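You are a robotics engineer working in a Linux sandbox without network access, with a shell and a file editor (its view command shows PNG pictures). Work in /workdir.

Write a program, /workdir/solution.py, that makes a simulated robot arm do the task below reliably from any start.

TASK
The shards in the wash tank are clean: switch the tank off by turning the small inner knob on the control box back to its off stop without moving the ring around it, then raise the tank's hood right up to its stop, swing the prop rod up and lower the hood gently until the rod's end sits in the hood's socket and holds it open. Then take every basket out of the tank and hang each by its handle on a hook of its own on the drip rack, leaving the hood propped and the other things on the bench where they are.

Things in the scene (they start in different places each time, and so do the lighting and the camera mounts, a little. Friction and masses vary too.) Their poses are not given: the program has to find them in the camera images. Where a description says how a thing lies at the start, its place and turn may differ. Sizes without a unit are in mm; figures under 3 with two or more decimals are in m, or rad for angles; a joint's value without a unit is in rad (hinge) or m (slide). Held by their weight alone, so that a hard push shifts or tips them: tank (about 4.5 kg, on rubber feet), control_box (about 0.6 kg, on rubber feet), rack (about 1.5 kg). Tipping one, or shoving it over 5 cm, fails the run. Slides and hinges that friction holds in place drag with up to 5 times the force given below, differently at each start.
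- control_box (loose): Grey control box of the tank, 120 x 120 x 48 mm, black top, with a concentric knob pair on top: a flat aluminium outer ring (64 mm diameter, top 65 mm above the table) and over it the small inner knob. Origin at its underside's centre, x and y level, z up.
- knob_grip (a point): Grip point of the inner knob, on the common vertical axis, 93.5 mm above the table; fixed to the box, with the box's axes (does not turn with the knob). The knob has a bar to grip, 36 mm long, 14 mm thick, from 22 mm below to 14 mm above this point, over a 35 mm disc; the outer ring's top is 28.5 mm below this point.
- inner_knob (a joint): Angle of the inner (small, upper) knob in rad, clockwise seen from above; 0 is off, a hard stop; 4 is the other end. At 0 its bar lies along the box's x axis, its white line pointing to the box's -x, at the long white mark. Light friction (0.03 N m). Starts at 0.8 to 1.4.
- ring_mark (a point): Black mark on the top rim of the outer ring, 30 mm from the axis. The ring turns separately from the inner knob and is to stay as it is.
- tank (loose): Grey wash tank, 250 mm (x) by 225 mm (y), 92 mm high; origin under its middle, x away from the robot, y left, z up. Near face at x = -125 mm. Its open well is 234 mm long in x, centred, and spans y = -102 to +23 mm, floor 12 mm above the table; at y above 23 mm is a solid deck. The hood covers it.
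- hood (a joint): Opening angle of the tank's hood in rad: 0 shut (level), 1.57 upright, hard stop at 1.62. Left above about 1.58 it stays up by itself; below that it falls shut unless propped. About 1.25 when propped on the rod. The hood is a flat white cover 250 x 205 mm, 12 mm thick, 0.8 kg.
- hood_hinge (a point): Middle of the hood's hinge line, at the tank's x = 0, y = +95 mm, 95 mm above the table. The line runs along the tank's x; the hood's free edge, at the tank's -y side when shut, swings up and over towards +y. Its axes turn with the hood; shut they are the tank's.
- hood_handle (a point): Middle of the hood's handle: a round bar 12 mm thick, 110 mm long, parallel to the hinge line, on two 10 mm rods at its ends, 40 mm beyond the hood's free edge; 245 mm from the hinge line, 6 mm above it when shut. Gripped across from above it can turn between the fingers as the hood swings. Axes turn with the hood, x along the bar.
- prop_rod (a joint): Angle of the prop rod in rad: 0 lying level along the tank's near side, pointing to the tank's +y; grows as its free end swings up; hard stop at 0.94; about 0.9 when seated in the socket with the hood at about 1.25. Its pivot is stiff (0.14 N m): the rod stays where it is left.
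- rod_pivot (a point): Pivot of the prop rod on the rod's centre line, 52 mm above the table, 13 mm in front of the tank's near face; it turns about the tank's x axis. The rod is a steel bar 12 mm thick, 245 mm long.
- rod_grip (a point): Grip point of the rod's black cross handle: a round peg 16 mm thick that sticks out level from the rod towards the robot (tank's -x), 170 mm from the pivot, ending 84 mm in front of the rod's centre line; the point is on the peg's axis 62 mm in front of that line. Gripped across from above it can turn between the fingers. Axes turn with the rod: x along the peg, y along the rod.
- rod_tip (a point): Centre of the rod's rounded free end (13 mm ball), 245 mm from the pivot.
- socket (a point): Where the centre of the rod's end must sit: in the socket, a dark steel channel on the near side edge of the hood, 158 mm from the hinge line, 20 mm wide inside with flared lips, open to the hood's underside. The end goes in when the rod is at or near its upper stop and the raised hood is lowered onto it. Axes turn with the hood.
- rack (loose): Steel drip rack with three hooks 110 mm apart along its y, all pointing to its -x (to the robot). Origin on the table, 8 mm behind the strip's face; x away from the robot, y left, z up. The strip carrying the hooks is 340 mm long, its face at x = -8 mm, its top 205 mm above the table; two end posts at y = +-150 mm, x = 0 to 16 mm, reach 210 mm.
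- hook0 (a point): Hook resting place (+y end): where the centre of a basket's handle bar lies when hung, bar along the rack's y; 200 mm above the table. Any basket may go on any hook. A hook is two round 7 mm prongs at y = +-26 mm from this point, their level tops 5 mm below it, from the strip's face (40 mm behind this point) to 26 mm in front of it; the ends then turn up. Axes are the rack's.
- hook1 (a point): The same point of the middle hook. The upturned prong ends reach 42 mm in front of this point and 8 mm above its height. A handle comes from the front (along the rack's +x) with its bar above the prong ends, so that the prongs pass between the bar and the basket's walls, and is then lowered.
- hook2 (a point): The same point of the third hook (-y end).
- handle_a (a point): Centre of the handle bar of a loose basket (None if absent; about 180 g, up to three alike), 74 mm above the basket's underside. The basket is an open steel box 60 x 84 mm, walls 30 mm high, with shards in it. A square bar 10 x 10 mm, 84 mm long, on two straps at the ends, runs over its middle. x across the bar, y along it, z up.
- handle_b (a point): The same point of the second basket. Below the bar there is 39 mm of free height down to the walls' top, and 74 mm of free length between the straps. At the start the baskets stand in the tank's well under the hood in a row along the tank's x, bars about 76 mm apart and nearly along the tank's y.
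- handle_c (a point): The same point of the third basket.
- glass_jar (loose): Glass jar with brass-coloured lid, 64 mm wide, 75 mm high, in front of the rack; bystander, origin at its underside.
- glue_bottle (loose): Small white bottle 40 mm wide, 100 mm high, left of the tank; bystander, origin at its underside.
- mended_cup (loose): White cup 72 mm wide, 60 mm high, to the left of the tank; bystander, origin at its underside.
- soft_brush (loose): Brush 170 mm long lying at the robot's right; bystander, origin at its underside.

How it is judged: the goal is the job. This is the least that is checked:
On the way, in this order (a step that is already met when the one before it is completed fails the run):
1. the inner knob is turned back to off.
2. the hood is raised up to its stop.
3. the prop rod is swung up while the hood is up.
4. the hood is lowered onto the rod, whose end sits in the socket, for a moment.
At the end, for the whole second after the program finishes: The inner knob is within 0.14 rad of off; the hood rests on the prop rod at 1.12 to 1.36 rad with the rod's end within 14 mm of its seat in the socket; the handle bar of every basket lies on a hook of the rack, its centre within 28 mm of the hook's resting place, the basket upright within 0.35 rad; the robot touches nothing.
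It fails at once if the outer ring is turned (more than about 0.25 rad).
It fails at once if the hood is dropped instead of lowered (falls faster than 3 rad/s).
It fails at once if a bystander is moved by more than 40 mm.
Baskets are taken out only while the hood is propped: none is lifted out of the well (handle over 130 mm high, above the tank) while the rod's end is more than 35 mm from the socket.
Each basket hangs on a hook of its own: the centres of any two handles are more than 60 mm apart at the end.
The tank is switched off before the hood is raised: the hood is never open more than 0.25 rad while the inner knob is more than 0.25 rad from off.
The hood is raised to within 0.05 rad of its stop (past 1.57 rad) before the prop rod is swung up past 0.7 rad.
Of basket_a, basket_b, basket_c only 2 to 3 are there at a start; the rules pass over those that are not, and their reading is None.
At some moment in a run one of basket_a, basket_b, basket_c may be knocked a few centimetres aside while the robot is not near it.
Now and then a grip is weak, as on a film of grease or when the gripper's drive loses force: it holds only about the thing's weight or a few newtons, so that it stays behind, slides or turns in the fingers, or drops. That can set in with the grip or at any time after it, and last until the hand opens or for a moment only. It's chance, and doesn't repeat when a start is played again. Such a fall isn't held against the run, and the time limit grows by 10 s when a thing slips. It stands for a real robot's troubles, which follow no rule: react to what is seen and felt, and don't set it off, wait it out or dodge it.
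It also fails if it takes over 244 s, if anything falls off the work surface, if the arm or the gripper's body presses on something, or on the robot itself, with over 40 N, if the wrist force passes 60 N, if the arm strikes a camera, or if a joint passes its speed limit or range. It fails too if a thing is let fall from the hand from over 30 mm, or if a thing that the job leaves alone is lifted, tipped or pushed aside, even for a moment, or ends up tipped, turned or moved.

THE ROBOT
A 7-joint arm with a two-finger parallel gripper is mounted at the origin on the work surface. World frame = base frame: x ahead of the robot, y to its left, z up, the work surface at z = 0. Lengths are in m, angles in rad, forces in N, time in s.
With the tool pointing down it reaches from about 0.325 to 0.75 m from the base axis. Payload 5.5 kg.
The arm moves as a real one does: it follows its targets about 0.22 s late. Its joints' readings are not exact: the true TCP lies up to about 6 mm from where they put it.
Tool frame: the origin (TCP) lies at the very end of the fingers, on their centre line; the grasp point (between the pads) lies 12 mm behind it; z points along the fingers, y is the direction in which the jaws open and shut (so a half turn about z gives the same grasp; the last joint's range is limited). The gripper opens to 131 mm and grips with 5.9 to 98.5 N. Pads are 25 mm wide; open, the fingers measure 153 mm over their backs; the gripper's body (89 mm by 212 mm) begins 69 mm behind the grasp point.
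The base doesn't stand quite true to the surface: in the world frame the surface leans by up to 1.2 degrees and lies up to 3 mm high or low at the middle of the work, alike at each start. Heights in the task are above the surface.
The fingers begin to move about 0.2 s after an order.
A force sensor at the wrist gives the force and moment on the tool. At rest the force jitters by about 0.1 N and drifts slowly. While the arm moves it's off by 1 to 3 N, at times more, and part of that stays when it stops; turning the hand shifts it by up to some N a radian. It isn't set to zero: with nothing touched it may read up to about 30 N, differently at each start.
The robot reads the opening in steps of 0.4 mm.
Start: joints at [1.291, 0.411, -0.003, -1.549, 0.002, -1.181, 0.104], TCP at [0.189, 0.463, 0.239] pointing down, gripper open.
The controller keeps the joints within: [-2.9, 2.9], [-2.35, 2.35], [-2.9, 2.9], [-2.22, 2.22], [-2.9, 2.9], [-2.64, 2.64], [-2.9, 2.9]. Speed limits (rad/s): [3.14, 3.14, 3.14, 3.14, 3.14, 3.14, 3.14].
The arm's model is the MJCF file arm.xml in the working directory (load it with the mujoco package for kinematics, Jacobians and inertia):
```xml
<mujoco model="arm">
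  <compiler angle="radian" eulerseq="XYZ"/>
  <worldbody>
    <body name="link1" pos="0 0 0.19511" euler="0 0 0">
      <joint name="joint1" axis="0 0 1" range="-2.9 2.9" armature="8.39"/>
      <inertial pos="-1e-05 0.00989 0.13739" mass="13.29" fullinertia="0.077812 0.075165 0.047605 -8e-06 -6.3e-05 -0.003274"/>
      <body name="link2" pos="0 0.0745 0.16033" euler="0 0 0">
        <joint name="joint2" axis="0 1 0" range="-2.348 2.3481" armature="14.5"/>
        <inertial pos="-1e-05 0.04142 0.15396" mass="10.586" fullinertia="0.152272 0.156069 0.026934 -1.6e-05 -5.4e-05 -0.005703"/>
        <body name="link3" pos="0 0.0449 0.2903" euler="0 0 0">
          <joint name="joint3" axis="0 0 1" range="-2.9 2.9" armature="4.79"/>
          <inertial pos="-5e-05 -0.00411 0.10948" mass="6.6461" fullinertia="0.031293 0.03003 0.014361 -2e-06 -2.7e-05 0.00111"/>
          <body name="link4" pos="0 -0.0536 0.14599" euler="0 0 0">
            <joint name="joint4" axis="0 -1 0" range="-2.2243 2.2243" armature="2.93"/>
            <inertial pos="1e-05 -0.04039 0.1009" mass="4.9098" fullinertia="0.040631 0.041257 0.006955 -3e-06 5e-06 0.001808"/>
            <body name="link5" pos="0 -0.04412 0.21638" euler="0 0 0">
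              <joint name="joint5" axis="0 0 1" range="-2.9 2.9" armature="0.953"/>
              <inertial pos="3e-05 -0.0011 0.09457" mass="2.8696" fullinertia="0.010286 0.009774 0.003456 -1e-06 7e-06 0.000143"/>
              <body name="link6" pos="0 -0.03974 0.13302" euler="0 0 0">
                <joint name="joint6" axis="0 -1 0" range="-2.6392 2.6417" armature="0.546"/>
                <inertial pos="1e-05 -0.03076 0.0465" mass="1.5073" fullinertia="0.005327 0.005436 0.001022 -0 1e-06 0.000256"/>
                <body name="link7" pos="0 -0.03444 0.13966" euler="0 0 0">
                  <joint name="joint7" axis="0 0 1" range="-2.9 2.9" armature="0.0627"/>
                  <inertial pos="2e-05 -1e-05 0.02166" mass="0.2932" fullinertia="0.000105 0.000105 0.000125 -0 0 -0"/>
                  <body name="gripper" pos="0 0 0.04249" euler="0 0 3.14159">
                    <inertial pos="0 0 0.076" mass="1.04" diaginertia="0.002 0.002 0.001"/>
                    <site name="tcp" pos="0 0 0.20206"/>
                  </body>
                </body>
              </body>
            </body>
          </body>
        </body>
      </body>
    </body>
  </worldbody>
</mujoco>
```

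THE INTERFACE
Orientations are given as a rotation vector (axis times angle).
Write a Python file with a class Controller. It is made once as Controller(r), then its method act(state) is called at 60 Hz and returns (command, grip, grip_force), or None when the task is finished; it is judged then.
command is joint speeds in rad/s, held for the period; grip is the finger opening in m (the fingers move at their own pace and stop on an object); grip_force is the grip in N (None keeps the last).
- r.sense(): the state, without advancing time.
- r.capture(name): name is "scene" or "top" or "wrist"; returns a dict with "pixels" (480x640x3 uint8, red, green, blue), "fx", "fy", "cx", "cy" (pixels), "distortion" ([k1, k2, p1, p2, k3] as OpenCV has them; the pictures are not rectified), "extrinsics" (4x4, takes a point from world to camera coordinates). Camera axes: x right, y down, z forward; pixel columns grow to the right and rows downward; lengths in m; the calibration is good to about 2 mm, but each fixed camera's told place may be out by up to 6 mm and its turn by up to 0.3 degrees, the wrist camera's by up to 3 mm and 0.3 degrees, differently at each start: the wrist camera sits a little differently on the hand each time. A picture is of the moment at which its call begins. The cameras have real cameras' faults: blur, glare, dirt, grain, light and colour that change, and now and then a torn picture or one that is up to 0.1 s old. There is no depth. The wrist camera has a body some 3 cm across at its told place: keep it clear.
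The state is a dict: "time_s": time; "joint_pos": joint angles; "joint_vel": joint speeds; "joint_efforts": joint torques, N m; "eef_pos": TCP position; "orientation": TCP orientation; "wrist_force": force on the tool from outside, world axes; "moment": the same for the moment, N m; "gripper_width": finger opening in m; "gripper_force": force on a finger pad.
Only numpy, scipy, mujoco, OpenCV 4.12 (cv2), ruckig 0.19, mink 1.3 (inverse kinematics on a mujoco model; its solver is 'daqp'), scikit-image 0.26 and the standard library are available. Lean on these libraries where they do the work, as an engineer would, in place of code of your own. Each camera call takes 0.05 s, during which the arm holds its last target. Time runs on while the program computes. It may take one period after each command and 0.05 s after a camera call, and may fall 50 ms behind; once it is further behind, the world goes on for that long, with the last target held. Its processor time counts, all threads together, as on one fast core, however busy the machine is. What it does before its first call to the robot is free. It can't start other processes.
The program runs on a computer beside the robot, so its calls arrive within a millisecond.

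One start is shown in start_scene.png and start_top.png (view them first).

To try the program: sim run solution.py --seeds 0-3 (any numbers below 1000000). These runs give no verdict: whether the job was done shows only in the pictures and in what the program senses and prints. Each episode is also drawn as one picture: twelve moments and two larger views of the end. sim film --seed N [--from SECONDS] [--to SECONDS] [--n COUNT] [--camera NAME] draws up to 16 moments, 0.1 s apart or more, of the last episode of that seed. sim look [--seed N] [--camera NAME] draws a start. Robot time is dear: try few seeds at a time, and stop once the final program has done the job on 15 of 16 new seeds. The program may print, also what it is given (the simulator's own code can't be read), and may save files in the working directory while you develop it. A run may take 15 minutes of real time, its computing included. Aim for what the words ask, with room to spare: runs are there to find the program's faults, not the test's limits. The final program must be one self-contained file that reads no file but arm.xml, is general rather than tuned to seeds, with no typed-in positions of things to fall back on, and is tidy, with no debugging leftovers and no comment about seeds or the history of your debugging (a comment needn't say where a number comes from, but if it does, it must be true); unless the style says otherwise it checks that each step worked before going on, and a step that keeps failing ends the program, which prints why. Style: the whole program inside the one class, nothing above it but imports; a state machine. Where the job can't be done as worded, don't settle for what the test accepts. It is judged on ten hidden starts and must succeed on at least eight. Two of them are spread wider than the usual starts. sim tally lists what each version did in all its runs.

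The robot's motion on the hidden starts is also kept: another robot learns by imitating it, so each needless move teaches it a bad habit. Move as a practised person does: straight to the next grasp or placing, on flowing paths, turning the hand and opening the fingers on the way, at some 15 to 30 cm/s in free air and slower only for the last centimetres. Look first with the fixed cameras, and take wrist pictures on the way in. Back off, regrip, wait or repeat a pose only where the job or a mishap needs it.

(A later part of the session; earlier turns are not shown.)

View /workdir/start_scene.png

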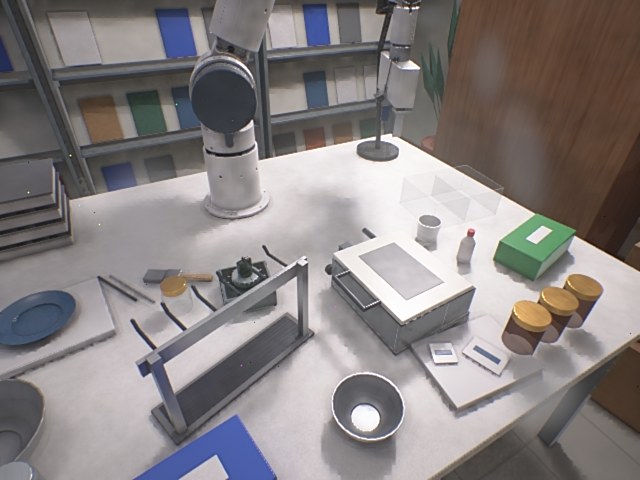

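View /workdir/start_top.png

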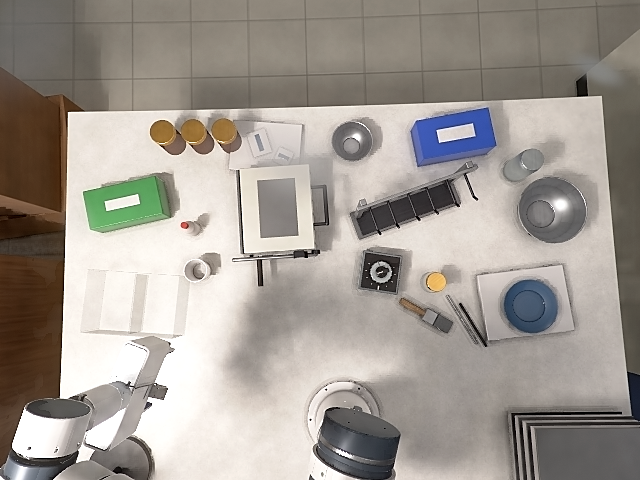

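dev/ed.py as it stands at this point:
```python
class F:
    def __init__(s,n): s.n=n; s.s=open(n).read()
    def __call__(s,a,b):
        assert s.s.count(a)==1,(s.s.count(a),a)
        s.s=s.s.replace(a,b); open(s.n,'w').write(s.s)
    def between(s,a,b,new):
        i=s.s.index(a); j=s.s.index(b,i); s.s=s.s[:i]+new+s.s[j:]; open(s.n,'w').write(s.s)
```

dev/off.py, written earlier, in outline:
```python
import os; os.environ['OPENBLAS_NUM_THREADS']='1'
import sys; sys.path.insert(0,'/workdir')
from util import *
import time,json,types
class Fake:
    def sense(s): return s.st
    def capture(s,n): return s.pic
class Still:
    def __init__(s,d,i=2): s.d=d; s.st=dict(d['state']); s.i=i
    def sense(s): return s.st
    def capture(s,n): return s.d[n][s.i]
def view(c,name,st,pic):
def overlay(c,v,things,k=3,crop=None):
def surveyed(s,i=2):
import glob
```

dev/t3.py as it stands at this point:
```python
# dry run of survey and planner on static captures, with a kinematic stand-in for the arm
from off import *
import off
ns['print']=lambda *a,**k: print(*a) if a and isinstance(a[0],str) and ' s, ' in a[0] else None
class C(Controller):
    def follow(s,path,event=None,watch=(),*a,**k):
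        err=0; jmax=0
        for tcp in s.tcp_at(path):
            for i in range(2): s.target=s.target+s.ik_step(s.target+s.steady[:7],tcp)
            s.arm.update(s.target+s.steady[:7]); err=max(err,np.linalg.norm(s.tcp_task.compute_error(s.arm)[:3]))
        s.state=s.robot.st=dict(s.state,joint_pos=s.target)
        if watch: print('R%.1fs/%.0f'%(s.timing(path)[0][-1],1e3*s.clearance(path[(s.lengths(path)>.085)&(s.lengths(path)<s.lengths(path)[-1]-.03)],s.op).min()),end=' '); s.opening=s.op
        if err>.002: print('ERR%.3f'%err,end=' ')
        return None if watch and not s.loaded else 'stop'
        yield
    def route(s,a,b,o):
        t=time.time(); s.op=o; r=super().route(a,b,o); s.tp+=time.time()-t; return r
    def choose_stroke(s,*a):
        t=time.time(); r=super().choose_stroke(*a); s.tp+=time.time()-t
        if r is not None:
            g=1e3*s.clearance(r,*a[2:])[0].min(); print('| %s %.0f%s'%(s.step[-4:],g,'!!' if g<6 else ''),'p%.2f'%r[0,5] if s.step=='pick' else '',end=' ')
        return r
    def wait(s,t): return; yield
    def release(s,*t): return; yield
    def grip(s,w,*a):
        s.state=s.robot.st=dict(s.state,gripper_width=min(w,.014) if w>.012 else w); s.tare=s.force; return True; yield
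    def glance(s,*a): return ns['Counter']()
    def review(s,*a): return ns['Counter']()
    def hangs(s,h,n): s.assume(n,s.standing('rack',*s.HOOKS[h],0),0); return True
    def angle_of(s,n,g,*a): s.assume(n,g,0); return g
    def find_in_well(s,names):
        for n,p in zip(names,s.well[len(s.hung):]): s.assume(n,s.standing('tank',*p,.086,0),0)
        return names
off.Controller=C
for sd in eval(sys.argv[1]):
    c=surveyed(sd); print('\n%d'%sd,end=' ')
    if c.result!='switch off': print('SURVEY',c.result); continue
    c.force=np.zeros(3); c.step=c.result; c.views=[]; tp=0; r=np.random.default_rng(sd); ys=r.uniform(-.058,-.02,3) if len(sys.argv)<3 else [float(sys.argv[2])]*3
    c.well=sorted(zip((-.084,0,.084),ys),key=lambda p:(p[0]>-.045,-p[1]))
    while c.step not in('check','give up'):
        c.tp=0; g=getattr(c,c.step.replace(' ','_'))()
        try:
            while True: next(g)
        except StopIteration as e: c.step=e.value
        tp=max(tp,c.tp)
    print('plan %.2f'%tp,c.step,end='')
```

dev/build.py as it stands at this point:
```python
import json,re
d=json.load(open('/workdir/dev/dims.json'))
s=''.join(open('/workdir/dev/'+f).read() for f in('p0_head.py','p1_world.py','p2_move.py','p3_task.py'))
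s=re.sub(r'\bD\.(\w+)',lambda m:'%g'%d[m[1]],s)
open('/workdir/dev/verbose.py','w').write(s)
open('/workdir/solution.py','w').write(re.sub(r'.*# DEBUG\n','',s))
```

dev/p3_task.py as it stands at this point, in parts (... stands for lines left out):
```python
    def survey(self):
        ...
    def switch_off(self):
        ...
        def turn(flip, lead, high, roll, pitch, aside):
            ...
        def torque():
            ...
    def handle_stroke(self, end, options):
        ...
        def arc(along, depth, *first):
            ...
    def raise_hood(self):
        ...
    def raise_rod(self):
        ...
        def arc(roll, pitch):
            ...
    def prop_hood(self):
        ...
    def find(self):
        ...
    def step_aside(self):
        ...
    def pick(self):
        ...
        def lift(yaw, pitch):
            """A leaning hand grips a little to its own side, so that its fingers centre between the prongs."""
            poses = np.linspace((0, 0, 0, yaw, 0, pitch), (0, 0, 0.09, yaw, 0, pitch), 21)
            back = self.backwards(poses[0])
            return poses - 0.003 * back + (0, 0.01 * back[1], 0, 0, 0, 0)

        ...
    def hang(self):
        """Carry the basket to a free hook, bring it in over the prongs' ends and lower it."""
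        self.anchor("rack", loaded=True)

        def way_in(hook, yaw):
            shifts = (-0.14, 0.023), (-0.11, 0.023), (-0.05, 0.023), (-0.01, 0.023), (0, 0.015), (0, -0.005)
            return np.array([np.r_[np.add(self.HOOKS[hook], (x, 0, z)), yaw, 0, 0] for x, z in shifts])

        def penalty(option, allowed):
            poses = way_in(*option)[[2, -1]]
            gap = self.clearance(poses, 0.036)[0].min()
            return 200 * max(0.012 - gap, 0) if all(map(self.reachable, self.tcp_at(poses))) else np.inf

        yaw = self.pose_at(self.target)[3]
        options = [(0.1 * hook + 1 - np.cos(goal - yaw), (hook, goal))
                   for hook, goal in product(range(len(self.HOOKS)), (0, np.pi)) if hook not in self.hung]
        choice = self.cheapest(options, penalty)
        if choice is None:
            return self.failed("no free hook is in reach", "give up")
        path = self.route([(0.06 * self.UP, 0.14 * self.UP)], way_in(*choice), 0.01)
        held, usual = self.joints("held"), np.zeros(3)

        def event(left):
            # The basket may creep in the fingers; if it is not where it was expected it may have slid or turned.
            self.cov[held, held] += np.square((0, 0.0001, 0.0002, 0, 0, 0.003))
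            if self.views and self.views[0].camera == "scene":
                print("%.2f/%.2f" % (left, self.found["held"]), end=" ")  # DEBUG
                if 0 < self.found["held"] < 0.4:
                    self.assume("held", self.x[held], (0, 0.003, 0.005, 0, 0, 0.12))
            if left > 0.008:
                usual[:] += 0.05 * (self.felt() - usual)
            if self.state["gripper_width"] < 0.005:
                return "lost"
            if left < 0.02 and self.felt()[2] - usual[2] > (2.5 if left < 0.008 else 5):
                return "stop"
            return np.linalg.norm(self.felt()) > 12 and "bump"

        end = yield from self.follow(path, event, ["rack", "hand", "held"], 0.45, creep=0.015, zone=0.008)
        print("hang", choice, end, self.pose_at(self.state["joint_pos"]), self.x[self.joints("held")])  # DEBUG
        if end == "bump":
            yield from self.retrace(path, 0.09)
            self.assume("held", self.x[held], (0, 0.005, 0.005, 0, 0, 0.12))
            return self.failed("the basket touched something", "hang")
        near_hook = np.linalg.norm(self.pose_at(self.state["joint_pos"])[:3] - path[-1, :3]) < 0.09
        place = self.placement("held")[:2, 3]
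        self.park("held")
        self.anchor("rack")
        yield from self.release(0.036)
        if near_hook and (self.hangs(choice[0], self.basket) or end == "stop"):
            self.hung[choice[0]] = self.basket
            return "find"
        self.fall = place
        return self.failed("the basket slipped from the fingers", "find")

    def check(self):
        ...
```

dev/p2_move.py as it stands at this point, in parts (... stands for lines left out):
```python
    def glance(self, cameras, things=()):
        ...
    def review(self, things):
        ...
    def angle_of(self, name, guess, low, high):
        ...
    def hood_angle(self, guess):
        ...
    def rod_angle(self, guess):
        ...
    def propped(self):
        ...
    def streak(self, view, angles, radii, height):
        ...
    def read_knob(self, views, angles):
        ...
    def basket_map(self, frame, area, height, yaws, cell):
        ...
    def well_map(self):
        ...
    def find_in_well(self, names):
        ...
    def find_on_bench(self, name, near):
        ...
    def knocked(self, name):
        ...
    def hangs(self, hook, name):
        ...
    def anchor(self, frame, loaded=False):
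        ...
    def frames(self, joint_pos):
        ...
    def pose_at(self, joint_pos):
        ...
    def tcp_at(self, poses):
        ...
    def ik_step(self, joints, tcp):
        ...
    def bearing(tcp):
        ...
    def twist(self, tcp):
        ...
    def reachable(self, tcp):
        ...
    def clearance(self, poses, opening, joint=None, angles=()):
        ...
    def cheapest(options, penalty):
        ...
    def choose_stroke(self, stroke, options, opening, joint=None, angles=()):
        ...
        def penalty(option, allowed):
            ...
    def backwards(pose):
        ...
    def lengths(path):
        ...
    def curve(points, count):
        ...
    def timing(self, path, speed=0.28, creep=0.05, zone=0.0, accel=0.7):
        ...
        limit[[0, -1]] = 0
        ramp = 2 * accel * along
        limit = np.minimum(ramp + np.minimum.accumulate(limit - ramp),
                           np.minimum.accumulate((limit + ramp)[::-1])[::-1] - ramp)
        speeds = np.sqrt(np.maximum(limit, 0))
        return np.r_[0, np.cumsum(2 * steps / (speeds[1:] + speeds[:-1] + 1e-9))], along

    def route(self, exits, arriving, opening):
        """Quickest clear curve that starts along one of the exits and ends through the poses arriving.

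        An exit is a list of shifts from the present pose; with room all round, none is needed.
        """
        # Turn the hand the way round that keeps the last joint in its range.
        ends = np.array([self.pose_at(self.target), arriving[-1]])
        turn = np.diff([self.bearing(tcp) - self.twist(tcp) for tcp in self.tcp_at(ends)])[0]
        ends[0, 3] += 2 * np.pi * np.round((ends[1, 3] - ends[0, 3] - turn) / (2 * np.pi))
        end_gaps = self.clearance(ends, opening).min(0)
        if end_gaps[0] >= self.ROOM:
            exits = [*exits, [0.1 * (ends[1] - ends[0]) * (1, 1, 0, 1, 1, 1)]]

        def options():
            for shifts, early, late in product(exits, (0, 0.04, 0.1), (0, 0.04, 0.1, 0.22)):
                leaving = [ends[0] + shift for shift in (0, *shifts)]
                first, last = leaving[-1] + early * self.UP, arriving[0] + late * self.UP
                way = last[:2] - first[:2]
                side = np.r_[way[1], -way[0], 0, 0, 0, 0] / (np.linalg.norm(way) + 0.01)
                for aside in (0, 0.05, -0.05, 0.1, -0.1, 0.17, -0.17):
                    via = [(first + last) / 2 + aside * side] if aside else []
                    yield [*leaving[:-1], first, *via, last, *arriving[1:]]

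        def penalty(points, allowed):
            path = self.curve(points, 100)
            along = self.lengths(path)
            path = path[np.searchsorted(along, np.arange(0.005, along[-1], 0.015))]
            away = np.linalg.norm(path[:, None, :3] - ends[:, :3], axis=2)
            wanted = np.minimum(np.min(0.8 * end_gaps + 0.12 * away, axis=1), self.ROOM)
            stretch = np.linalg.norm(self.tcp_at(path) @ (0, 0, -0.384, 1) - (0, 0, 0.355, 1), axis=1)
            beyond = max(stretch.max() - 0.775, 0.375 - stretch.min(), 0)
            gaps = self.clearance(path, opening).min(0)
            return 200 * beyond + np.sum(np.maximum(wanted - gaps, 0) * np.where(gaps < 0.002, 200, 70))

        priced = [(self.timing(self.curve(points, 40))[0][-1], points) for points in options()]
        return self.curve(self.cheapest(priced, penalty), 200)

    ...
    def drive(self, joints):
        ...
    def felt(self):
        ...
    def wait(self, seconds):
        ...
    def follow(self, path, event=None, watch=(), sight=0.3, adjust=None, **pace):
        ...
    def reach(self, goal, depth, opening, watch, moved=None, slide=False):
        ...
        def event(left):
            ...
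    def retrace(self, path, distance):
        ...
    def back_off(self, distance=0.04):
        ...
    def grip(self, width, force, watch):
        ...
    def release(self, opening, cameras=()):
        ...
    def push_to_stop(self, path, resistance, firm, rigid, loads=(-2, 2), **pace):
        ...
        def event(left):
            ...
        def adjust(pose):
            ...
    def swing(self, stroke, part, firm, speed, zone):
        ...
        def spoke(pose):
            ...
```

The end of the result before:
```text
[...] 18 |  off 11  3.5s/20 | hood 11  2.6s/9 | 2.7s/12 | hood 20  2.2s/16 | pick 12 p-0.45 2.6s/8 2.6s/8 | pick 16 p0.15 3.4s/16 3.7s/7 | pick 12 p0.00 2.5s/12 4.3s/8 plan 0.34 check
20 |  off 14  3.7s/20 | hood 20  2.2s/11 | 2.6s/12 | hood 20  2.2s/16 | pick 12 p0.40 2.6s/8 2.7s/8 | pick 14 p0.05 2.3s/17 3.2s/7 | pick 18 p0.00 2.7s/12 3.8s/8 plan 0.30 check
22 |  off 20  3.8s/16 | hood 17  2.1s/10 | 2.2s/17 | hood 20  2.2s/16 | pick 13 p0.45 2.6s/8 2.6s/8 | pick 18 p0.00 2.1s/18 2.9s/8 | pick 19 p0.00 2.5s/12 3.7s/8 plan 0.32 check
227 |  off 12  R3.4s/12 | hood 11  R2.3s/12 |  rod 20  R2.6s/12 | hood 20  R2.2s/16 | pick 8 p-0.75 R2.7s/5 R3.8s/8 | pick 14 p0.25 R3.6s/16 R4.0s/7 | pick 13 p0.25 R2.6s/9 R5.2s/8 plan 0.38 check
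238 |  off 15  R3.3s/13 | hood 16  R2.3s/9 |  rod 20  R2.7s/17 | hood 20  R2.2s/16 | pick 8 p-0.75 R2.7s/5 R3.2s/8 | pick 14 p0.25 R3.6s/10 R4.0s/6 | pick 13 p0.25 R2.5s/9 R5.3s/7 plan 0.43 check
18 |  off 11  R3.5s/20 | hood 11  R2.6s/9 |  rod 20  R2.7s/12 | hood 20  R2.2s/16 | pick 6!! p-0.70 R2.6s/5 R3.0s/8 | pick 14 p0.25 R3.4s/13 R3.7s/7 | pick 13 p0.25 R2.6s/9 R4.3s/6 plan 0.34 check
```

```bash
cd /workdir/dev && sed 's/        if err>.002/        if s.loaded and len(s.hung)==1: g=s.clearance(path,s.op); print(); [print(p.round(3),(1e3*q).round(1)) for p,q in zip(path[::5],g.T[::5]) if q.min()<.012]\n        if err>.002/' t3.py > t3b.py; python t3b.py "[200,232,203,12]"
```

```text

200 |  off 20  R3.4s/16 | hood 13  R2.1s/10 |  rod 20  R2.2s/17 | hood 20  R2.2s/16 | pick 13 p0.60 R2.7s/6 R2.7s/8 | pick 12 p0.10 R2.2s/14 R3.1s/3 
[-0.054  0.334  0.086  3.065  0.     0.   ] [20.   0.5]
[-0.054  0.334  0.186  3.065  0.     0.   ] [11.2 20. ]
[-0.056  0.331  0.201  3.066  0.     0.   ] [ 2.7 20. ]
[-0.063  0.322  0.213  3.068  0.     0.   ] [11. 20.]
[-0.104  0.     0.223  3.142  0.     0.   ] [20.  9.]
[-0.094  0.     0.223  3.142  0.     0.   ] [20.   7.9]
[-0.085  0.     0.223  3.142  0.     0.   ] [20.   7.7]
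[-0.077  0.     0.223  3.142  0.     0.   ] [20.   8.5]
[-0.07   0.     0.223  3.142  0.     0.   ] [20.   8.5]
[-0.064  0.     0.222  3.142  0.     0.   ] [20.   8.5]
[-0.059  0.     0.221  3.142  0.     0.   ] [20.   8.5]
[-0.055  0.     0.22   3.142  0.     0.   ] [20.   8.5]
[-0.053  0.     0.219  3.142  0.     0.   ] [20.   8.5]
[-0.051  0.     0.216  3.142  0.     0.   ] [20.   8.5]
[-0.05   0.     0.212  3.142  0.     0.   ] [20.   8.5]
[-0.049  0.     0.207  3.142  0.     0.   ] [20.   8.1]
[-0.048  0.     0.201  3.142  0.     0.   ] [20.   1.7]
| pick 20 p0.00 R2.4s/11 R3.7s/8 plan 0.35 check
232 |  off 20  R3.5s/16 | hood 20  R2.0s/13 |  rod 20  R2.7s/9 | hood 20  R2.2s/16 | pick 12 p0.55 R2.7s/5 R3.2s/8 | pick 12 p0.10 R2.6s/16 R3.6s/3 
[-0.024  0.458  0.086  3.286  0.     0.   ] [20.   0.5]
[-0.024  0.458  0.186  3.286  0.     0.   ] [11. 20.]
[-0.027  0.453  0.201  3.285  0.     0.   ] [ 3.2 20. ]
[-0.104  0.     0.223  3.142  0.     0.   ] [20.  9.]
[-0.094  0.     0.223  3.142  0.     0.   ] [20.   7.9]
[-0.085  0.     0.223  3.142  0.     0.   ] [20.   7.7]
[-0.077  0.     0.223  3.142  0.     0.   ] [20.   8.5]
[-0.07   0.     0.223  3.142  0.     0.   ] [20.   8.5]
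[-0.064  0.     0.222  3.142  0.     0.   ] [20.   8.5]
[-0.059  0.     0.221  3.142  0.     0.   ] [20.   8.5]
[-0.055  0.     0.22   3.142  0.     0.   ] [20.   8.5]
[-0.053  0.     0.219  3.142  0.     0.   ] [20.   8.5]
[-0.051  0.     0.216  3.142  0.     0.   ] [20.   8.5]
[-0.05   0.     0.212  3.142  0.     0.   ] [20.   8.5]
[-0.049  0.     0.207  3.142  0.     0.   ] [20.   8.1]
[-0.048  0.     0.201  3.142  0.     0.   ] [20.   1.7]
| pick 13 p0.10 R3.0s/10 R4.1s/7 plan 0.36 check
203 |  off 20  R3.5s/16 | hood 20  R2.1s/13 |  rod 20  R2.6s/17 | hood 20  R2.2s/15 | pick 14 p0.70 R2.8s/5 R3.3s/8 | pick 12 p0.00 R2.7s/14 R3.6s/5 
[-0.014  0.478  0.086  3.355  0.    -0.   ] [20.   0.5]
[-0.016  0.473  0.201  3.352  0.    -0.   ] [ 5.2 20. ]
[-0.104  0.     0.223  3.142  0.     0.   ] [20.  9.]
[-0.094  0.     0.223  3.142  0.     0.   ] [20.   7.9]
[-0.085  0.     0.223  3.142  0.     0.   ] [20.   7.7]
[-0.077  0.     0.223  3.142  0.     0.   ] [20.   8.5]
[-0.07   0.     0.223  3.142  0.     0.   ] [20.   8.5]
[-0.064  0.     0.222  3.142  0.     0.   ] [20.   8.5]
[-0.059  0.     0.221  3.142  0.     0.   ] [20.   8.5]
[-0.055  0.     0.22   3.142  0.     0.   ] [20.   8.5]
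[-0.053  0.     0.219  3.142  0.     0.   ] [20.   8.5]
[-0.051  0.     0.216  3.142  0.     0.   ] [20.   8.5]
[-0.05   0.     0.212  3.142  0.     0.   ] [20.   8.5]
[-0.049  0.     0.207  3.142  0.     0.   ] [20.   8.1]
[-0.048  0.     0.201  3.142  0.     0.   ] [20.   1.7]
| pick 19 p0.00 R3.1s/12 R4.2s/8 plan 0.33 check
12 |  off 10  R3.5s/20 | hood 12  R2.2s/12 |  rod 20  R2.6s/17 | hood 20  R2.2s/16 | pick 13 p0.40 R2.6s/8 R3.2s/8 | pick 13 p0.20 R2.4s/15 R3.5s/4 
[0.001 0.419 0.086 3.266 0.    0.   ] [20.   0.5]
[0.001 0.419 0.109 3.266 0.    0.   ] [20.   3.5]
[0.001 0.419 0.131 3.266 0.    0.   ] [20.   3.5]
[0.001 0.419 0.151 3.266 0.    0.   ] [18.2  3.5]
[0.001 0.419 0.17  3.266 0.    0.   ] [14.1  6.2]
[0.001 0.419 0.186 3.266 0.    0.   ] [ 8.8 20. ]
[-0.002  0.415  0.201  3.265  0.     0.   ] [ 5.1 20. ]
[-0.104  0.     0.223  3.142  0.     0.   ] [20.  9.]
[-0.094  0.     0.223  3.142  0.     0.   ] [20.   7.9]
[-0.085  0.     0.223  3.142  0.     0.   ] [20.   7.7]
[-0.077  0.     0.223  3.142  0.     0.   ] [20.   8.5]
[-0.07   0.     0.223  3.142  0.     0.   ] [20.   8.5]
[-0.064  0.     0.222  3.142  0.     0.   ] [20.   8.5]
[-0.059  0.     0.221  3.142  0.     0.   ] [20.   8.5]
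[-0.055  0.     0.22   3.142  0.     0.   ] [20.   8.5]
[-0.053  0.     0.219  3.142  0.     0.   ] [20.   8.5]
[-0.051  0.     0.216  3.142  0.     0.   ] [20.   8.5]
[-0.05   0.     0.212  3.142  0.     0.   ] [20.   8.5]
[-0.049  0.     0.207  3.142  0.     0.   ] [20.   8.1]
[-0.048  0.     0.201  3.142  0.     0.   ] [20.   1.7]
| pick 15 p0.00 R2.8s/12 R4.1s/8 plan 0.33 check
```

```bash
cd /workdir/dev && python - <<'E'
from ed import F
t=F('p3_task.py')
t('''        path = self.route([(0.06 * self.UP, 0.14 * self.UP)], way_in(*choice), 0.01)
''','''        exits = [np.outer(heights, self.UP) for heights in ((0.06, 0.14), (0.05, 0.125))]
        path = self.route(exits, way_in(*choice), 0.01)
''')
t('(0, 0, 0.09, yaw, 0, pitch)','(0, 0, 0.1, yaw, 0, pitch)')
E
python t3.py "list(range(200,248))+[8,12,17,18,20,22]" > o.txt; python - <<'E'
import re,numpy as np
L=[l for l in open('/workdir/dev/o.txt') if '|' in l]
T=np.array([[float(a) for a,b in re.findall(r'R([\d.]+)s/(-?\d+)',l)] for l in L]);G=np.array([[float(b) for a,b in re.findall(r'R([\d.]+)s/(-?\d+)',l)] for l in L])
print(len(L),T.mean(0).round(2),T.max(0),G.min(0),np.median(G,axis=0),max(float(re.search(r'plan ([\d.]+)',l)[1]) for l in L),np.mean([float(re.search(r'plan ([\d.]+)',l)[1]) for l in L]),sum('ERR' in l for l in L))
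E
python - <<'E'
import sys; sys.argv=['x','[201]']
import cProfile,pstats,os
os.chdir('/workdir/dev'); sys.path.insert(0,'.')
cProfile.run(open('t3.py').read(),'/tmp/p'); pstats.Stats('/tmp/p').sort_stats('cumtime').print_stats('<string>|mujoco',22)
E
```

```text
54 [3.45 2.07 2.58 2.2  2.66 2.97 2.65 3.56 2.87 3.91] [3.9 2.6 2.7 2.2 2.8 3.8 3.6 4.4 3.4 4.7] [ 8.  7.  9. 15.  5.  5.  6.  8. 10.  8.] [16. 13. 12. 16.  6.  8. 11.  8. 14.  8.] 0.78 0.6277777777777779 0

201 |  off 20  R3.3s/16 | hood 20  R1.9s/13 |  rod 20  R2.7s/9 | hood 20  R2.2s/16 | pick 12 p0.80 R2.7s/5 R3.3s/8 | pick 14 p0.10 R2.8s/16 R3.6s/8 | pick 12 p0.10 R3.1s/11 R4.2s/8 plan 0.74 checkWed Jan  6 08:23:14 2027    /tmp/p

         2489196 function calls (2466501 primitive calls) in 3.722 seconds

   Ordered by: cumulative time
   List reduced from 2946 to 89 due to restriction <'<string>|mujoco'>
   List reduced from 89 to 22 due to restriction <22>

   ncalls  tottime  percall  cumtime  percall filename:lineno(function)
    34472    0.961    0.000    0.961    0.000 {built-in method mujoco._functions.mj_collision}
     4645    0.011    0.000    0.670    0.000 <string>:692(ik_step)
     1928    0.012    0.000    0.199    0.000 <string>:782(curve)
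     1270    0.036    0.000    0.133    0.000 <string>:788(timing)
    42893    0.122    0.000    0.122    0.000 {built-in method mujoco._functions.mj_kinematics}
    43/19    0.051    0.001    0.075    0.004 <string>:350(project)
     1972    0.015    0.000    0.071    0.000 <string>:776(lengths)
       78    0.002    0.000    0.056    0.001 <string>:705(reachable)
       23    0.011    0.000    0.027    0.001 <string>:473(align)
      479    0.007    0.000    0.025    0.000 <string>:107(edge)
  876/694    0.003    0.000    0.022    0.000 <string>:673(frames)
    13935    0.019    0.000    0.019    0.000 {built-in method mujoco._functions.mj_differentiatePos}
     3994    0.007    0.000    0.018    0.000 <string>:319(transform)
     1601    0.007    0.000    0.017    0.000 <string>:304(pose_model)
     9290    0.010    0.000    0.012    0.000 <string>:2(__init__)
     1270    0.007    0.000    0.011    0.000 <string>:816(options)
        8    0.001    0.000    0.009    0.001 <string>:378(outline)
      269    0.004    0.000    0.009    0.000 <string>:771(backwards)
      118    0.001    0.000    0.009    0.000 <string>:1215(lift)
     8421    0.006    0.000    0.006    0.000 {built-in method mujoco._functions.mj_comPos}
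        8    0.000    0.000    0.006    0.001 <string>:369(in_sight)
```

```bash
cd /workdir/dev && python - <<'E'
from ed import F
m=F('p2_move.py')
m('''        end_gaps = self.clearance(ends, opening).min(0)
        if end_gaps[0] >= self.ROOM:''','''        end_gaps = self.clearance(ends, opening)
        if end_gaps[:, 0].min() >= self.ROOM:''')
m('''            away = np.linalg.norm(path[:, None, :3] - ends[:, :3], axis=2)
            wanted = np.minimum(np.min(0.8 * end_gaps + 0.12 * away, axis=1), self.ROOM)
''','''            # The gaps that the ends allow should widen away from them; a basket first passes walls and prongs.
            away = np.maximum(np.linalg.norm(path[:, None, :3] - ends[:, :3], axis=2) - 0.08 * self.loaded, 0)
            wanted = np.min(np.minimum(0.8 * end_gaps, 0.008)[:, None] + 0.12 * away, axis=2).clip(max=self.ROOM)
''')
m('gaps = self.clearance(path, opening).min(0)','gaps = self.clearance(path, opening)')
E
cat > t3s.py <<'E'
import re,numpy as np
L=[l for l in open('/workdir/dev/o.txt') if '|' in l]
T=np.array([[float(a) for a,b in re.findall(r'R([\d.]+)s/(-?\d+)',l)] for l in L]);G=np.array([[float(b) for a,b in re.findall(r'R([\d.]+)s/(-?\d+)',l)] for l in L]);Q=np.array([[float(a) for a in re.findall(r'<([\d.]+)>',l)] for l in L])
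print(len(L),'time',T.mean(0).round(2),T.max(0),'\ngap',G.min(0),np.median(G,axis=0),'\nplan',Q.mean(0).round(2),Q.max(0),sum('ERR' in l for l in L))
E
sed -i "s/        if err>.002/        if watch: print('<%.2f>'%s.tp,end=' ')\n        if err>.002/" t3.py; python t3.py "list(range(200,248))+[8,12,17,18,20,22]" > o.txt; python t3s.py
```

```text
54 time [3.45 2.07 2.59 2.2  2.66 2.92 2.65 3.52 2.87 3.91] [3.9 2.6 2.7 2.2 2.8 3.5 3.6 4.4 3.4 4.7] 
gap [ 8.  7.  7. 15.  5. -5.  6.  7. 10.  8.] [16. 13. 12. 16.  6.  8. 11.  8. 14.  8.] 
plan [0.06 0.05 0.19 0.02 0.17 0.03 0.06 0.07 0.06 0.13] [0.67 0.27 0.29 0.07 0.19 0.05 0.11 0.54 0.1  0.62] 0
```

```bash
cd /workdir/dev && grep -E "s/-" o.txt; s=$(grep -E "s/-" o.txt | head -1 | cut -d' ' -f1); sed 's/        if err>.002/        if s.loaded and len(s.hung)==0: g=s.clearance(path,s.op); print(); [print(p.round(3),(1e3*q).round(1)) for p,q in zip(path[::3],g.T[::3]) if q.min()<.007]\n        if err>.002/' t3.py > t3b.py; python t3b.py "[$s]"
```

```text
227 |  off 12  R3.4s/12 <0.02> | hood 11  R2.3s/12 <0.08> |  rod 20  R2.6s/12 <0.17> | hood 20  R2.2s/16 <0.02> | pick 12 p-0.50 R2.6s/7 <0.16> R2.9s/-5 <0.03> | pick 12 p0.05 R3.5s/15 <0.05> R4.0s/8 <0.54> | pick 13 p0.00 R2.5s/12 <0.05> R4.3s/8 <0.62> plan 0.62 check
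238 |  off 15  R3.3s/13 <0.03> | hood 16  R2.4s/10 <0.12> |  rod 20  R2.7s/12 <0.29> | hood 20  R2.2s/16 <0.02> | pick 15 p-0.50 R2.6s/6 <0.16> R2.9s/-4 <0.04> | pick 13 p0.25 R3.6s/9 <0.10> R3.7s/8 <0.32> | pick 16 p0.25 R2.5s/16 <0.06> R4.7s/8 <0.32> plan 0.32 check

227 |  off 12  R3.4s/12 <0.03> | hood 11  R2.3s/12 <0.08> |  rod 20  R2.6s/12 <0.18> | hood 20  R2.2s/16 <0.02> | pick 12 p-0.50 R2.6s/7 <0.16> R2.9s/-5 <0.03> 
[ 0.043  0.333  0.086 -0.307  0.    -0.   ] [12.   0.5]
[ 0.043  0.333  0.098 -0.307  0.    -0.   ] [19.2  3. ]
[ 0.043  0.333  0.109 -0.307  0.    -0.   ] [20.  3.]
[ 0.043  0.333  0.121 -0.307  0.    -0.   ] [20.  3.]
[ 0.043  0.333  0.131 -0.307  0.    -0.   ] [20.  3.]
[ 0.043  0.333  0.142 -0.307  0.    -0.   ] [20.  3.]
[ 0.043  0.333  0.152 -0.307  0.    -0.   ] [20.  3.]
[ 0.043  0.333  0.162 -0.307  0.    -0.   ] [20.  3.]
[-0.024  0.22   0.216 -0.186  0.    -0.   ] [20.   5.2]
[-0.037  0.206  0.216 -0.167  0.    -0.   ] [20.   5.3]
[-0.066  0.179  0.218 -0.13   0.    -0.   ] [20.  -1.6]
[-0.081  0.168  0.219 -0.112  0.    -0.   ] [20.   2.1]
[-0.098  0.157  0.219 -0.093  0.    -0.   ] [20.   2.8]
[-0.048  0.11   0.205  0.     0.     0.   ] [20.   5.7]
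[-0.048  0.11   0.201  0.     0.     0.   ] [20.   1.7]
[-0.048  0.11   0.197  0.     0.     0.   ] [20.  -2.7]
| pick 12 p0.05 R3.5s/15 <0.05> R4.0s/8 <0.51> | pick 13 p0.00 R2.5s/12 <0.05> R4.3s/8 <0.58> plan 0.58 check
```

```bash
cd /workdir/dev && python - <<'E'
from ed import F
m=F('p2_move.py')
m('def route(self, exits, arriving, opening):','def route(self, exits, arriving, opening, landing=()):')
m('''        An exit is a list of shifts from the present pose; with room all round, none is needed.
''','''        An exit is a list of shifts from the present pose; with room all round, none is needed.
        The curve goes on through the poses landing, where it is meant to touch.
''')
m('self.curve(self.cheapest(priced, penalty), 200)','self.curve([*self.cheapest(priced, penalty), *landing], 200)')
m('gaps < 0.002, 200, 70','gaps < 0.003, 400, 100')
t=F('p3_task.py')
t('''        path = self.route(exits, way_in(*choice), 0.01)
''','''        poses = way_in(*choice)
        path = self.route(exits, poses[:3], 0.01, poses[3:])
''')
s=open('t3.py').read().replace('def route(s,a,b,o):','def route(s,a,b,o,*l):').replace('super().route(a,b,o)','super().route(a,b,o,*l)'); open('t3.py','w').write(s)
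E
python t3.py "list(range(200,248))+list(range(24))" > o.txt; python t3s.py;  python t3.py "list(range(200,248))+list(range(24))" -0.02 > o.txt; python t3s.py; python t3.py "list(range(200,248))+list(range(24))" -0.058 > o.txt; python t3s.py
```

```text
72 time [3.44 2.06 2.61 2.2  2.68 2.92 2.66 3.55 2.89 3.91] [3.9 2.7 2.7 2.2 2.9 3.5 3.7 4.4 3.4 4.9] 
gap [ 8.  8.  9. 15.  5.  5.  6.  8.  9.  8.] [16. 13. 12. 16.  6.  8. 11.  8. 14.  8.] 
plan [0.05 0.05 0.19 0.02 0.17 0.02 0.06 0.07 0.06 0.1 ] [0.67 0.27 0.28 0.07 0.2  0.13 0.12 0.4  0.11 0.45] 0
72 time [3.44 2.06 2.61 2.2  2.81 2.99 2.8  3.48 2.98 4.34] [3.9 2.7 2.7 2.2 3.  3.7 3.8 4.2 3.6 5.6] 
gap [ 8.  8.  9. 15.  5.  2.  6.  8.  8.  7.] [16. 13. 12. 16.  6.  8. 15.  8.  8.  8.] 
plan [0.05 0.05 0.17 0.02 0.16 0.03 0.06 0.04 0.09 0.13] [0.59 0.24 0.24 0.06 0.18 0.18 0.14 0.3  0.11 0.62] 0
72 time [3.44 2.06 2.61 2.2  2.61 2.84 2.42 3.35 2.84 3.96] [3.9 2.7 2.7 2.2 2.7 3.5 3.  4.  3.4 4.8] 
gap [ 8.  8.  9. 15.  6.  4. 15.  8. 11.  7.] [16. 13. 12. 16.  7.  8. 18.  8. 12.  8.] 
plan [0.05 0.04 0.17 0.02 0.14 0.02 0.02 0.04 0.06 0.13] [0.58 0.25 0.24 0.06 0.15 0.07 0.03 0.23 0.09 0.42] 0
```

```bash
cd /workdir/dev && cat > t25.py <<'E'
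from off import *
ims=[]
class C(Controller):
    def read_knob(s,*a):
        r=super().read_knob(*a); s.cl=getattr(s,'cl',[])+[r]; return r
    def look(s,*a):
        r=super().look(*a); s.fs=getattr(s,'fs',ns['Counter']())|ns['Counter'](r); return r
import off; off.Controller=C
for s in range(200,248):
    c=surveyed(s); d=load(s); c.robot=Fake(); v=view(c,'top',d['state'],d['top'][2]); c.pose_model(c.x,d['state'])
    g=np.linspace(-.062,.062,200); im=c.sample(v,v.pixels,c.plane('box',g,g,.048)); g=np.linspace(-.025,.025,80); k=c.sample(v,v.pixels,c.plane('box',g,g,.1075)); im[60:140,60:140]=k
    im=(255*(im/np.percentile(im,99)).clip(0,1)**.7).astype(np.uint8); a=c.x[c.index['knob.rz']]
    cv2.line(im,(int(100-32*np.sin(a)),int(100-32*np.cos(a))),(int(100-60*np.sin(a)),int(100-60*np.cos(a))),(0,255,0)); cl=sorted(c.cl[:4])
    cv2.putText(im,'%d %.2f/%.2f'%(s,cl[-1],cl[-2]),(2,195),0,.5,(255,255,0)); ims.append(im)
    print(s,{k:round(float(c.fs[k]),2) for k in('hood','rack','box')},c.x[c.joints('tank')],c.x[c.joints('rack')],c.x[c.joints('box')])
save('dev/o.png',tile(ims,8))
E
python t25.py
```

View /workdir/dev/o.png

```text
200 {'hood': 0.99, 'rack': 0.86, 'box': 0.84} [ 0.6295  0.2082 -0.03  ] [ 0.698  -0.1559  0.0465] [ 0.4363 -0.1131  0.3446]
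201 {'hood': 0.99, 'rack': 0.87, 'box': 0.9} [0.6305 0.2003 0.0221] [ 0.6035 -0.3403 -0.1731] [ 0.4471 -0.0759  0.0572]
202 {'hood': 1.0, 'rack': 0.89, 'box': 0.81} [0.594 0.151 0.103] [ 0.6093 -0.2813 -0.2439] [ 0.4256 -0.1574  0.4706]
203 {'hood': 1.0, 'rack': 0.84, 'box': 0.89} [0.6251 0.2302 0.0222] [ 0.5487 -0.2865 -0.1909] [ 0.4216 -0.0911 -0.2999]
204 {'hood': 0.99, 'rack': 0.82, 'box': 0.85} [0.5628 0.2786 0.1814] [ 0.6359 -0.2479 -0.1977] [ 0.4772 -0.0663 -0.1902]
205 {'hood': 0.95, 'rack': 0.79, 'box': 0.81} [0.6153 0.1836 0.0707] [ 0.6039 -0.3159  0.0641] [ 0.4215 -0.0874  0.3895]
206 {'hood': 0.98, 'rack': 0.85, 'box': 0.81} [ 0.6268  0.1863 -0.0494] [ 0.5914 -0.3409 -0.2928] [ 0.4384 -0.0844  0.4544]
207 {'hood': 0.99, 'rack': 0.83, 'box': 0.81} [0.5843 0.1976 0.2172] [ 0.638  -0.2061  0.0504] [ 0.4564 -0.1184  0.6041]
208 {'hood': 0.99, 'rack': 0.83, 'box': 0.86} [ 0.5849  0.1975 -0.047 ] [ 0.6795 -0.1906  0.0276] [ 0.4214 -0.1034  0.2717]
209 {'hood': 1.0, 'rack': 0.81, 'box': 0.86} [0.5298 0.2815 0.2316] [ 0.6325 -0.2779 -0.0292] [ 0.4677 -0.0895  0.8002]
210 {'hood': 0.91, 'rack': 0.86, 'box': 0.84} [0.5526 0.2902 0.0383] [ 0.6203 -0.2901 -0.1715] [ 0.4244 -0.0826  0.1284]
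211 {'hood': 1.0, 'rack': 0.82, 'box': 0.79} [0.6057 0.2467 0.1067] [ 0.5885 -0.2875 -0.2556] [ 0.4334 -0.054  -0.2591]
212 {'hood': 0.95, 'rack': 0.82, 'box': 0.75} [0.6208 0.1785 0.0721] [ 0.6235 -0.2726 -0.0275] [ 0.4281 -0.0936  0.4921]
213 {'hood': 1.0, 'rack': 0.83, 'box': 0.92} [0.5617 0.2468 0.192 ] [ 0.6392 -0.3036 -0.4099] [ 0.451  -0.1445  0.5191]
214 {'hood': 1.0, 'rack': 0.81, 'box': 0.77} [0.5496 0.285  0.3999] [ 0.6175 -0.3296 -0.3357] [ 0.4671 -0.0395  0.0144]
215 {'hood': 0.93, 'rack': 0.86, 'box': 0.76} [0.6283 0.1601 0.0938] [ 0.6576 -0.2476 -0.2593] [ 0.4469 -0.1233 -0.2499]
216 {'hood': 0.98, 'rack': 0.78, 'box': 0.84} [0.6299 0.214  0.0249] [ 0.6278 -0.2877  0.1495] [ 0.4226 -0.1423 -0.043 ]
217 {'hood': 1.0, 'rack': 0.91, 'box': 0.9} [0.5626 0.1885 0.0162] [ 0.6398 -0.2066 -0.2175] [ 0.405  -0.1699  0.5249]
218 {'hood': 0.98, 'rack': 0.84, 'box': 0.81} [0.617  0.1858 0.0943] [ 0.6486 -0.1792 -0.0939] [ 0.4296 -0.1006  0.3479]
219 {'hood': 1.0, 'rack': 0.87, 'box': 0.82} [0.5799 0.2369 0.1296] [ 0.5672 -0.3294 -0.1996] [ 0.4648 -0.0747  0.4926]
220 {'hood': 0.98, 'rack': 0.89, 'box': 0.85} [0.6228 0.222  0.0951] [ 0.6542 -0.2584 -0.3764] [ 0.4286 -0.0995 -0.1549]
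221 {'hood': 0.99, 'rack': 0.88, 'box': 0.81} [0.6269 0.168  0.0848] [ 0.5956 -0.3088 -0.2794] [ 0.4489 -0.089   0.3366]
222 {'hood': 0.96, 'rack': 0.83, 'box': 0.83} [0.616  0.2115 0.0958] [ 0.6505 -0.2453 -0.0196] [ 0.4384 -0.1136 -0.4272]
223 {'hood': 0.99, 'rack': 0.88, 'box': 0.81} [ 0.6293  0.1896 -0.0485] [ 0.6455 -0.2577 -0.0781] [ 0.4321 -0.0901  0.4144]
224 {'hood': 0.94, 'rack': 0.79, 'box': 0.87} [0.5731 0.1757 0.0534] [ 0.626  -0.2281  0.1982] [ 0.4353 -0.1606  0.5735]
225 {'hood': 0.99, 'rack': 0.87, 'box': 0.77} [0.5978 0.237  0.234 ] [ 0.6784 -0.2412 -0.0369] [ 0.4848 -0.0972 -0.1571]
226 {'hood': 1.0, 'rack': 0.82, 'box': 0.98} [0.6256 0.21   0.084 ] [ 0.634  -0.1857  0.0812] [ 0.4474 -0.1022  0.0671]
227 {'hood': 1.0, 'rack': 0.82, 'box': 0.75} [0.6269 0.1884 0.1169] [ 0.6458 -0.1819  0.4242] [ 0.4318 -0.108   0.072 ]
228 {'hood': 1.0, 'rack': 0.85, 'box': 0.89} [0.5755 0.2074 0.1535] [ 0.6617 -0.1984  0.107 ] [ 0.4634 -0.142  -0.2611]
229 {'hood': 0.97, 'rack': 0.82, 'box': 0.9} [ 0.6288  0.2299 -0.0504] [ 0.5773 -0.2842 -0.2864] [ 0.4341 -0.0902 -0.4978]
230 {'hood': 1.0, 'rack': 0.8, 'box': 0.89} [0.6168 0.1213 0.0861] [ 0.5735 -0.3408 -0.1119] [ 0.4299 -0.1498 -0.4653]
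231 {'hood': 0.84, 'rack': 0.77, 'box': 0.81} [0.6277 0.226  0.1248] [ 0.6687 -0.2717 -0.0685] [ 0.4397 -0.1294 -0.212 ]
232 {'hood': 1.0, 'rack': 0.81, 'box': 0.89} [ 0.6265  0.1965 -0.0231] [ 0.5732 -0.2916 -0.1678] [ 0.4337 -0.1029 -0.4743]
233 {'hood': 0.96, 'rack': 0.78, 'box': 0.89} [ 0.5737  0.1346 -0.0016] [ 0.5433 -0.3464  0.0278] [ 0.406  -0.1713  0.1386]
234 {'hood': 1.0, 'rack': 0.89, 'box': 0.72} [0.5766 0.2095 0.2526] [ 0.669  -0.1507 -0.2467] [ 0.4818 -0.1267  0.6707]
235 {'hood': 0.95, 'rack': 0.88, 'box': 0.74} [0.5444 0.2791 0.2881] [ 0.657  -0.2115 -0.2856] [ 0.4755 -0.0231  0.4407]
236 {'hood': 0.98, 'rack': 0.84, 'box': 0.91} [0.5683 0.2722 0.2951] [ 0.6359 -0.3056 -0.143 ] [ 0.4873 -0.0635  0.7614]
237 {'hood': 0.92, 'rack': 0.81, 'box': 0.94} [0.6295 0.2098 0.0502] [ 0.6715 -0.1959  0.1855] [ 0.4473 -0.0956  0.015 ]
238 {'hood': 0.93, 'rack': 0.82, 'box': 0.68} [ 0.6243  0.1773 -0.0332] [ 0.6469 -0.1766  0.3673] [ 0.4195 -0.0954  0.1508]
239 {'hood': 0.79, 'rack': 0.78, 'box': 0.75} [0.596  0.2808 0.1812] [ 0.585  -0.3452 -0.1327] [ 0.4988 -0.0241 -0.227 ]
240 {'hood': 1.0, 'rack': 0.86, 'box': 0.79} [0.5598 0.2822 0.4133] [ 0.613  -0.3351 -0.2489] [ 0.5174 -0.0447  0.2181]
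241 {'hood': 0.93, 'rack': 0.84, 'box': 0.9} [0.545  0.3065 0.2806] [ 0.5879 -0.2852  0.3565] [ 0.4419 -0.0378  0.1705]
242 {'hood': 0.98, 'rack': 0.85, 'box': 0.77} [0.5684 0.1989 0.1292] [ 0.6178 -0.3336 -0.3811] [ 0.4765 -0.1431  0.0378]
243 {'hood': 0.9, 'rack': 0.87, 'box': 0.82} [0.6175 0.1957 0.1147] [ 0.6371 -0.1616 -0.1735] [ 0.44   -0.14    0.3978]
244 {'hood': 0.99, 'rack': 0.85, 'box': 0.89} [0.5963 0.248  0.1782] [ 0.679  -0.2384 -0.0577] [ 0.4713 -0.0663  0.0175]
245 {'hood': 0.92, 'rack': 0.77, 'box': 0.8} [0.5636 0.1673 0.0354] [ 0.589  -0.3156 -0.2747] [ 0.4214 -0.1837 -0.0096]
246 {'hood': 1.0, 'rack': 0.79, 'box': 0.85} [0.5866 0.2772 0.0423] [ 0.6193 -0.1874 -0.1414] [ 0.474  -0.0617  0.0181]
247 {'hood': 0.93, 'rack': 0.84, 'box': 0.79} [ 0.6056  0.2348 -0.1272] [ 0.5695 -0.2833  0.0437] [ 0.43   -0.0939  0.0437]
```

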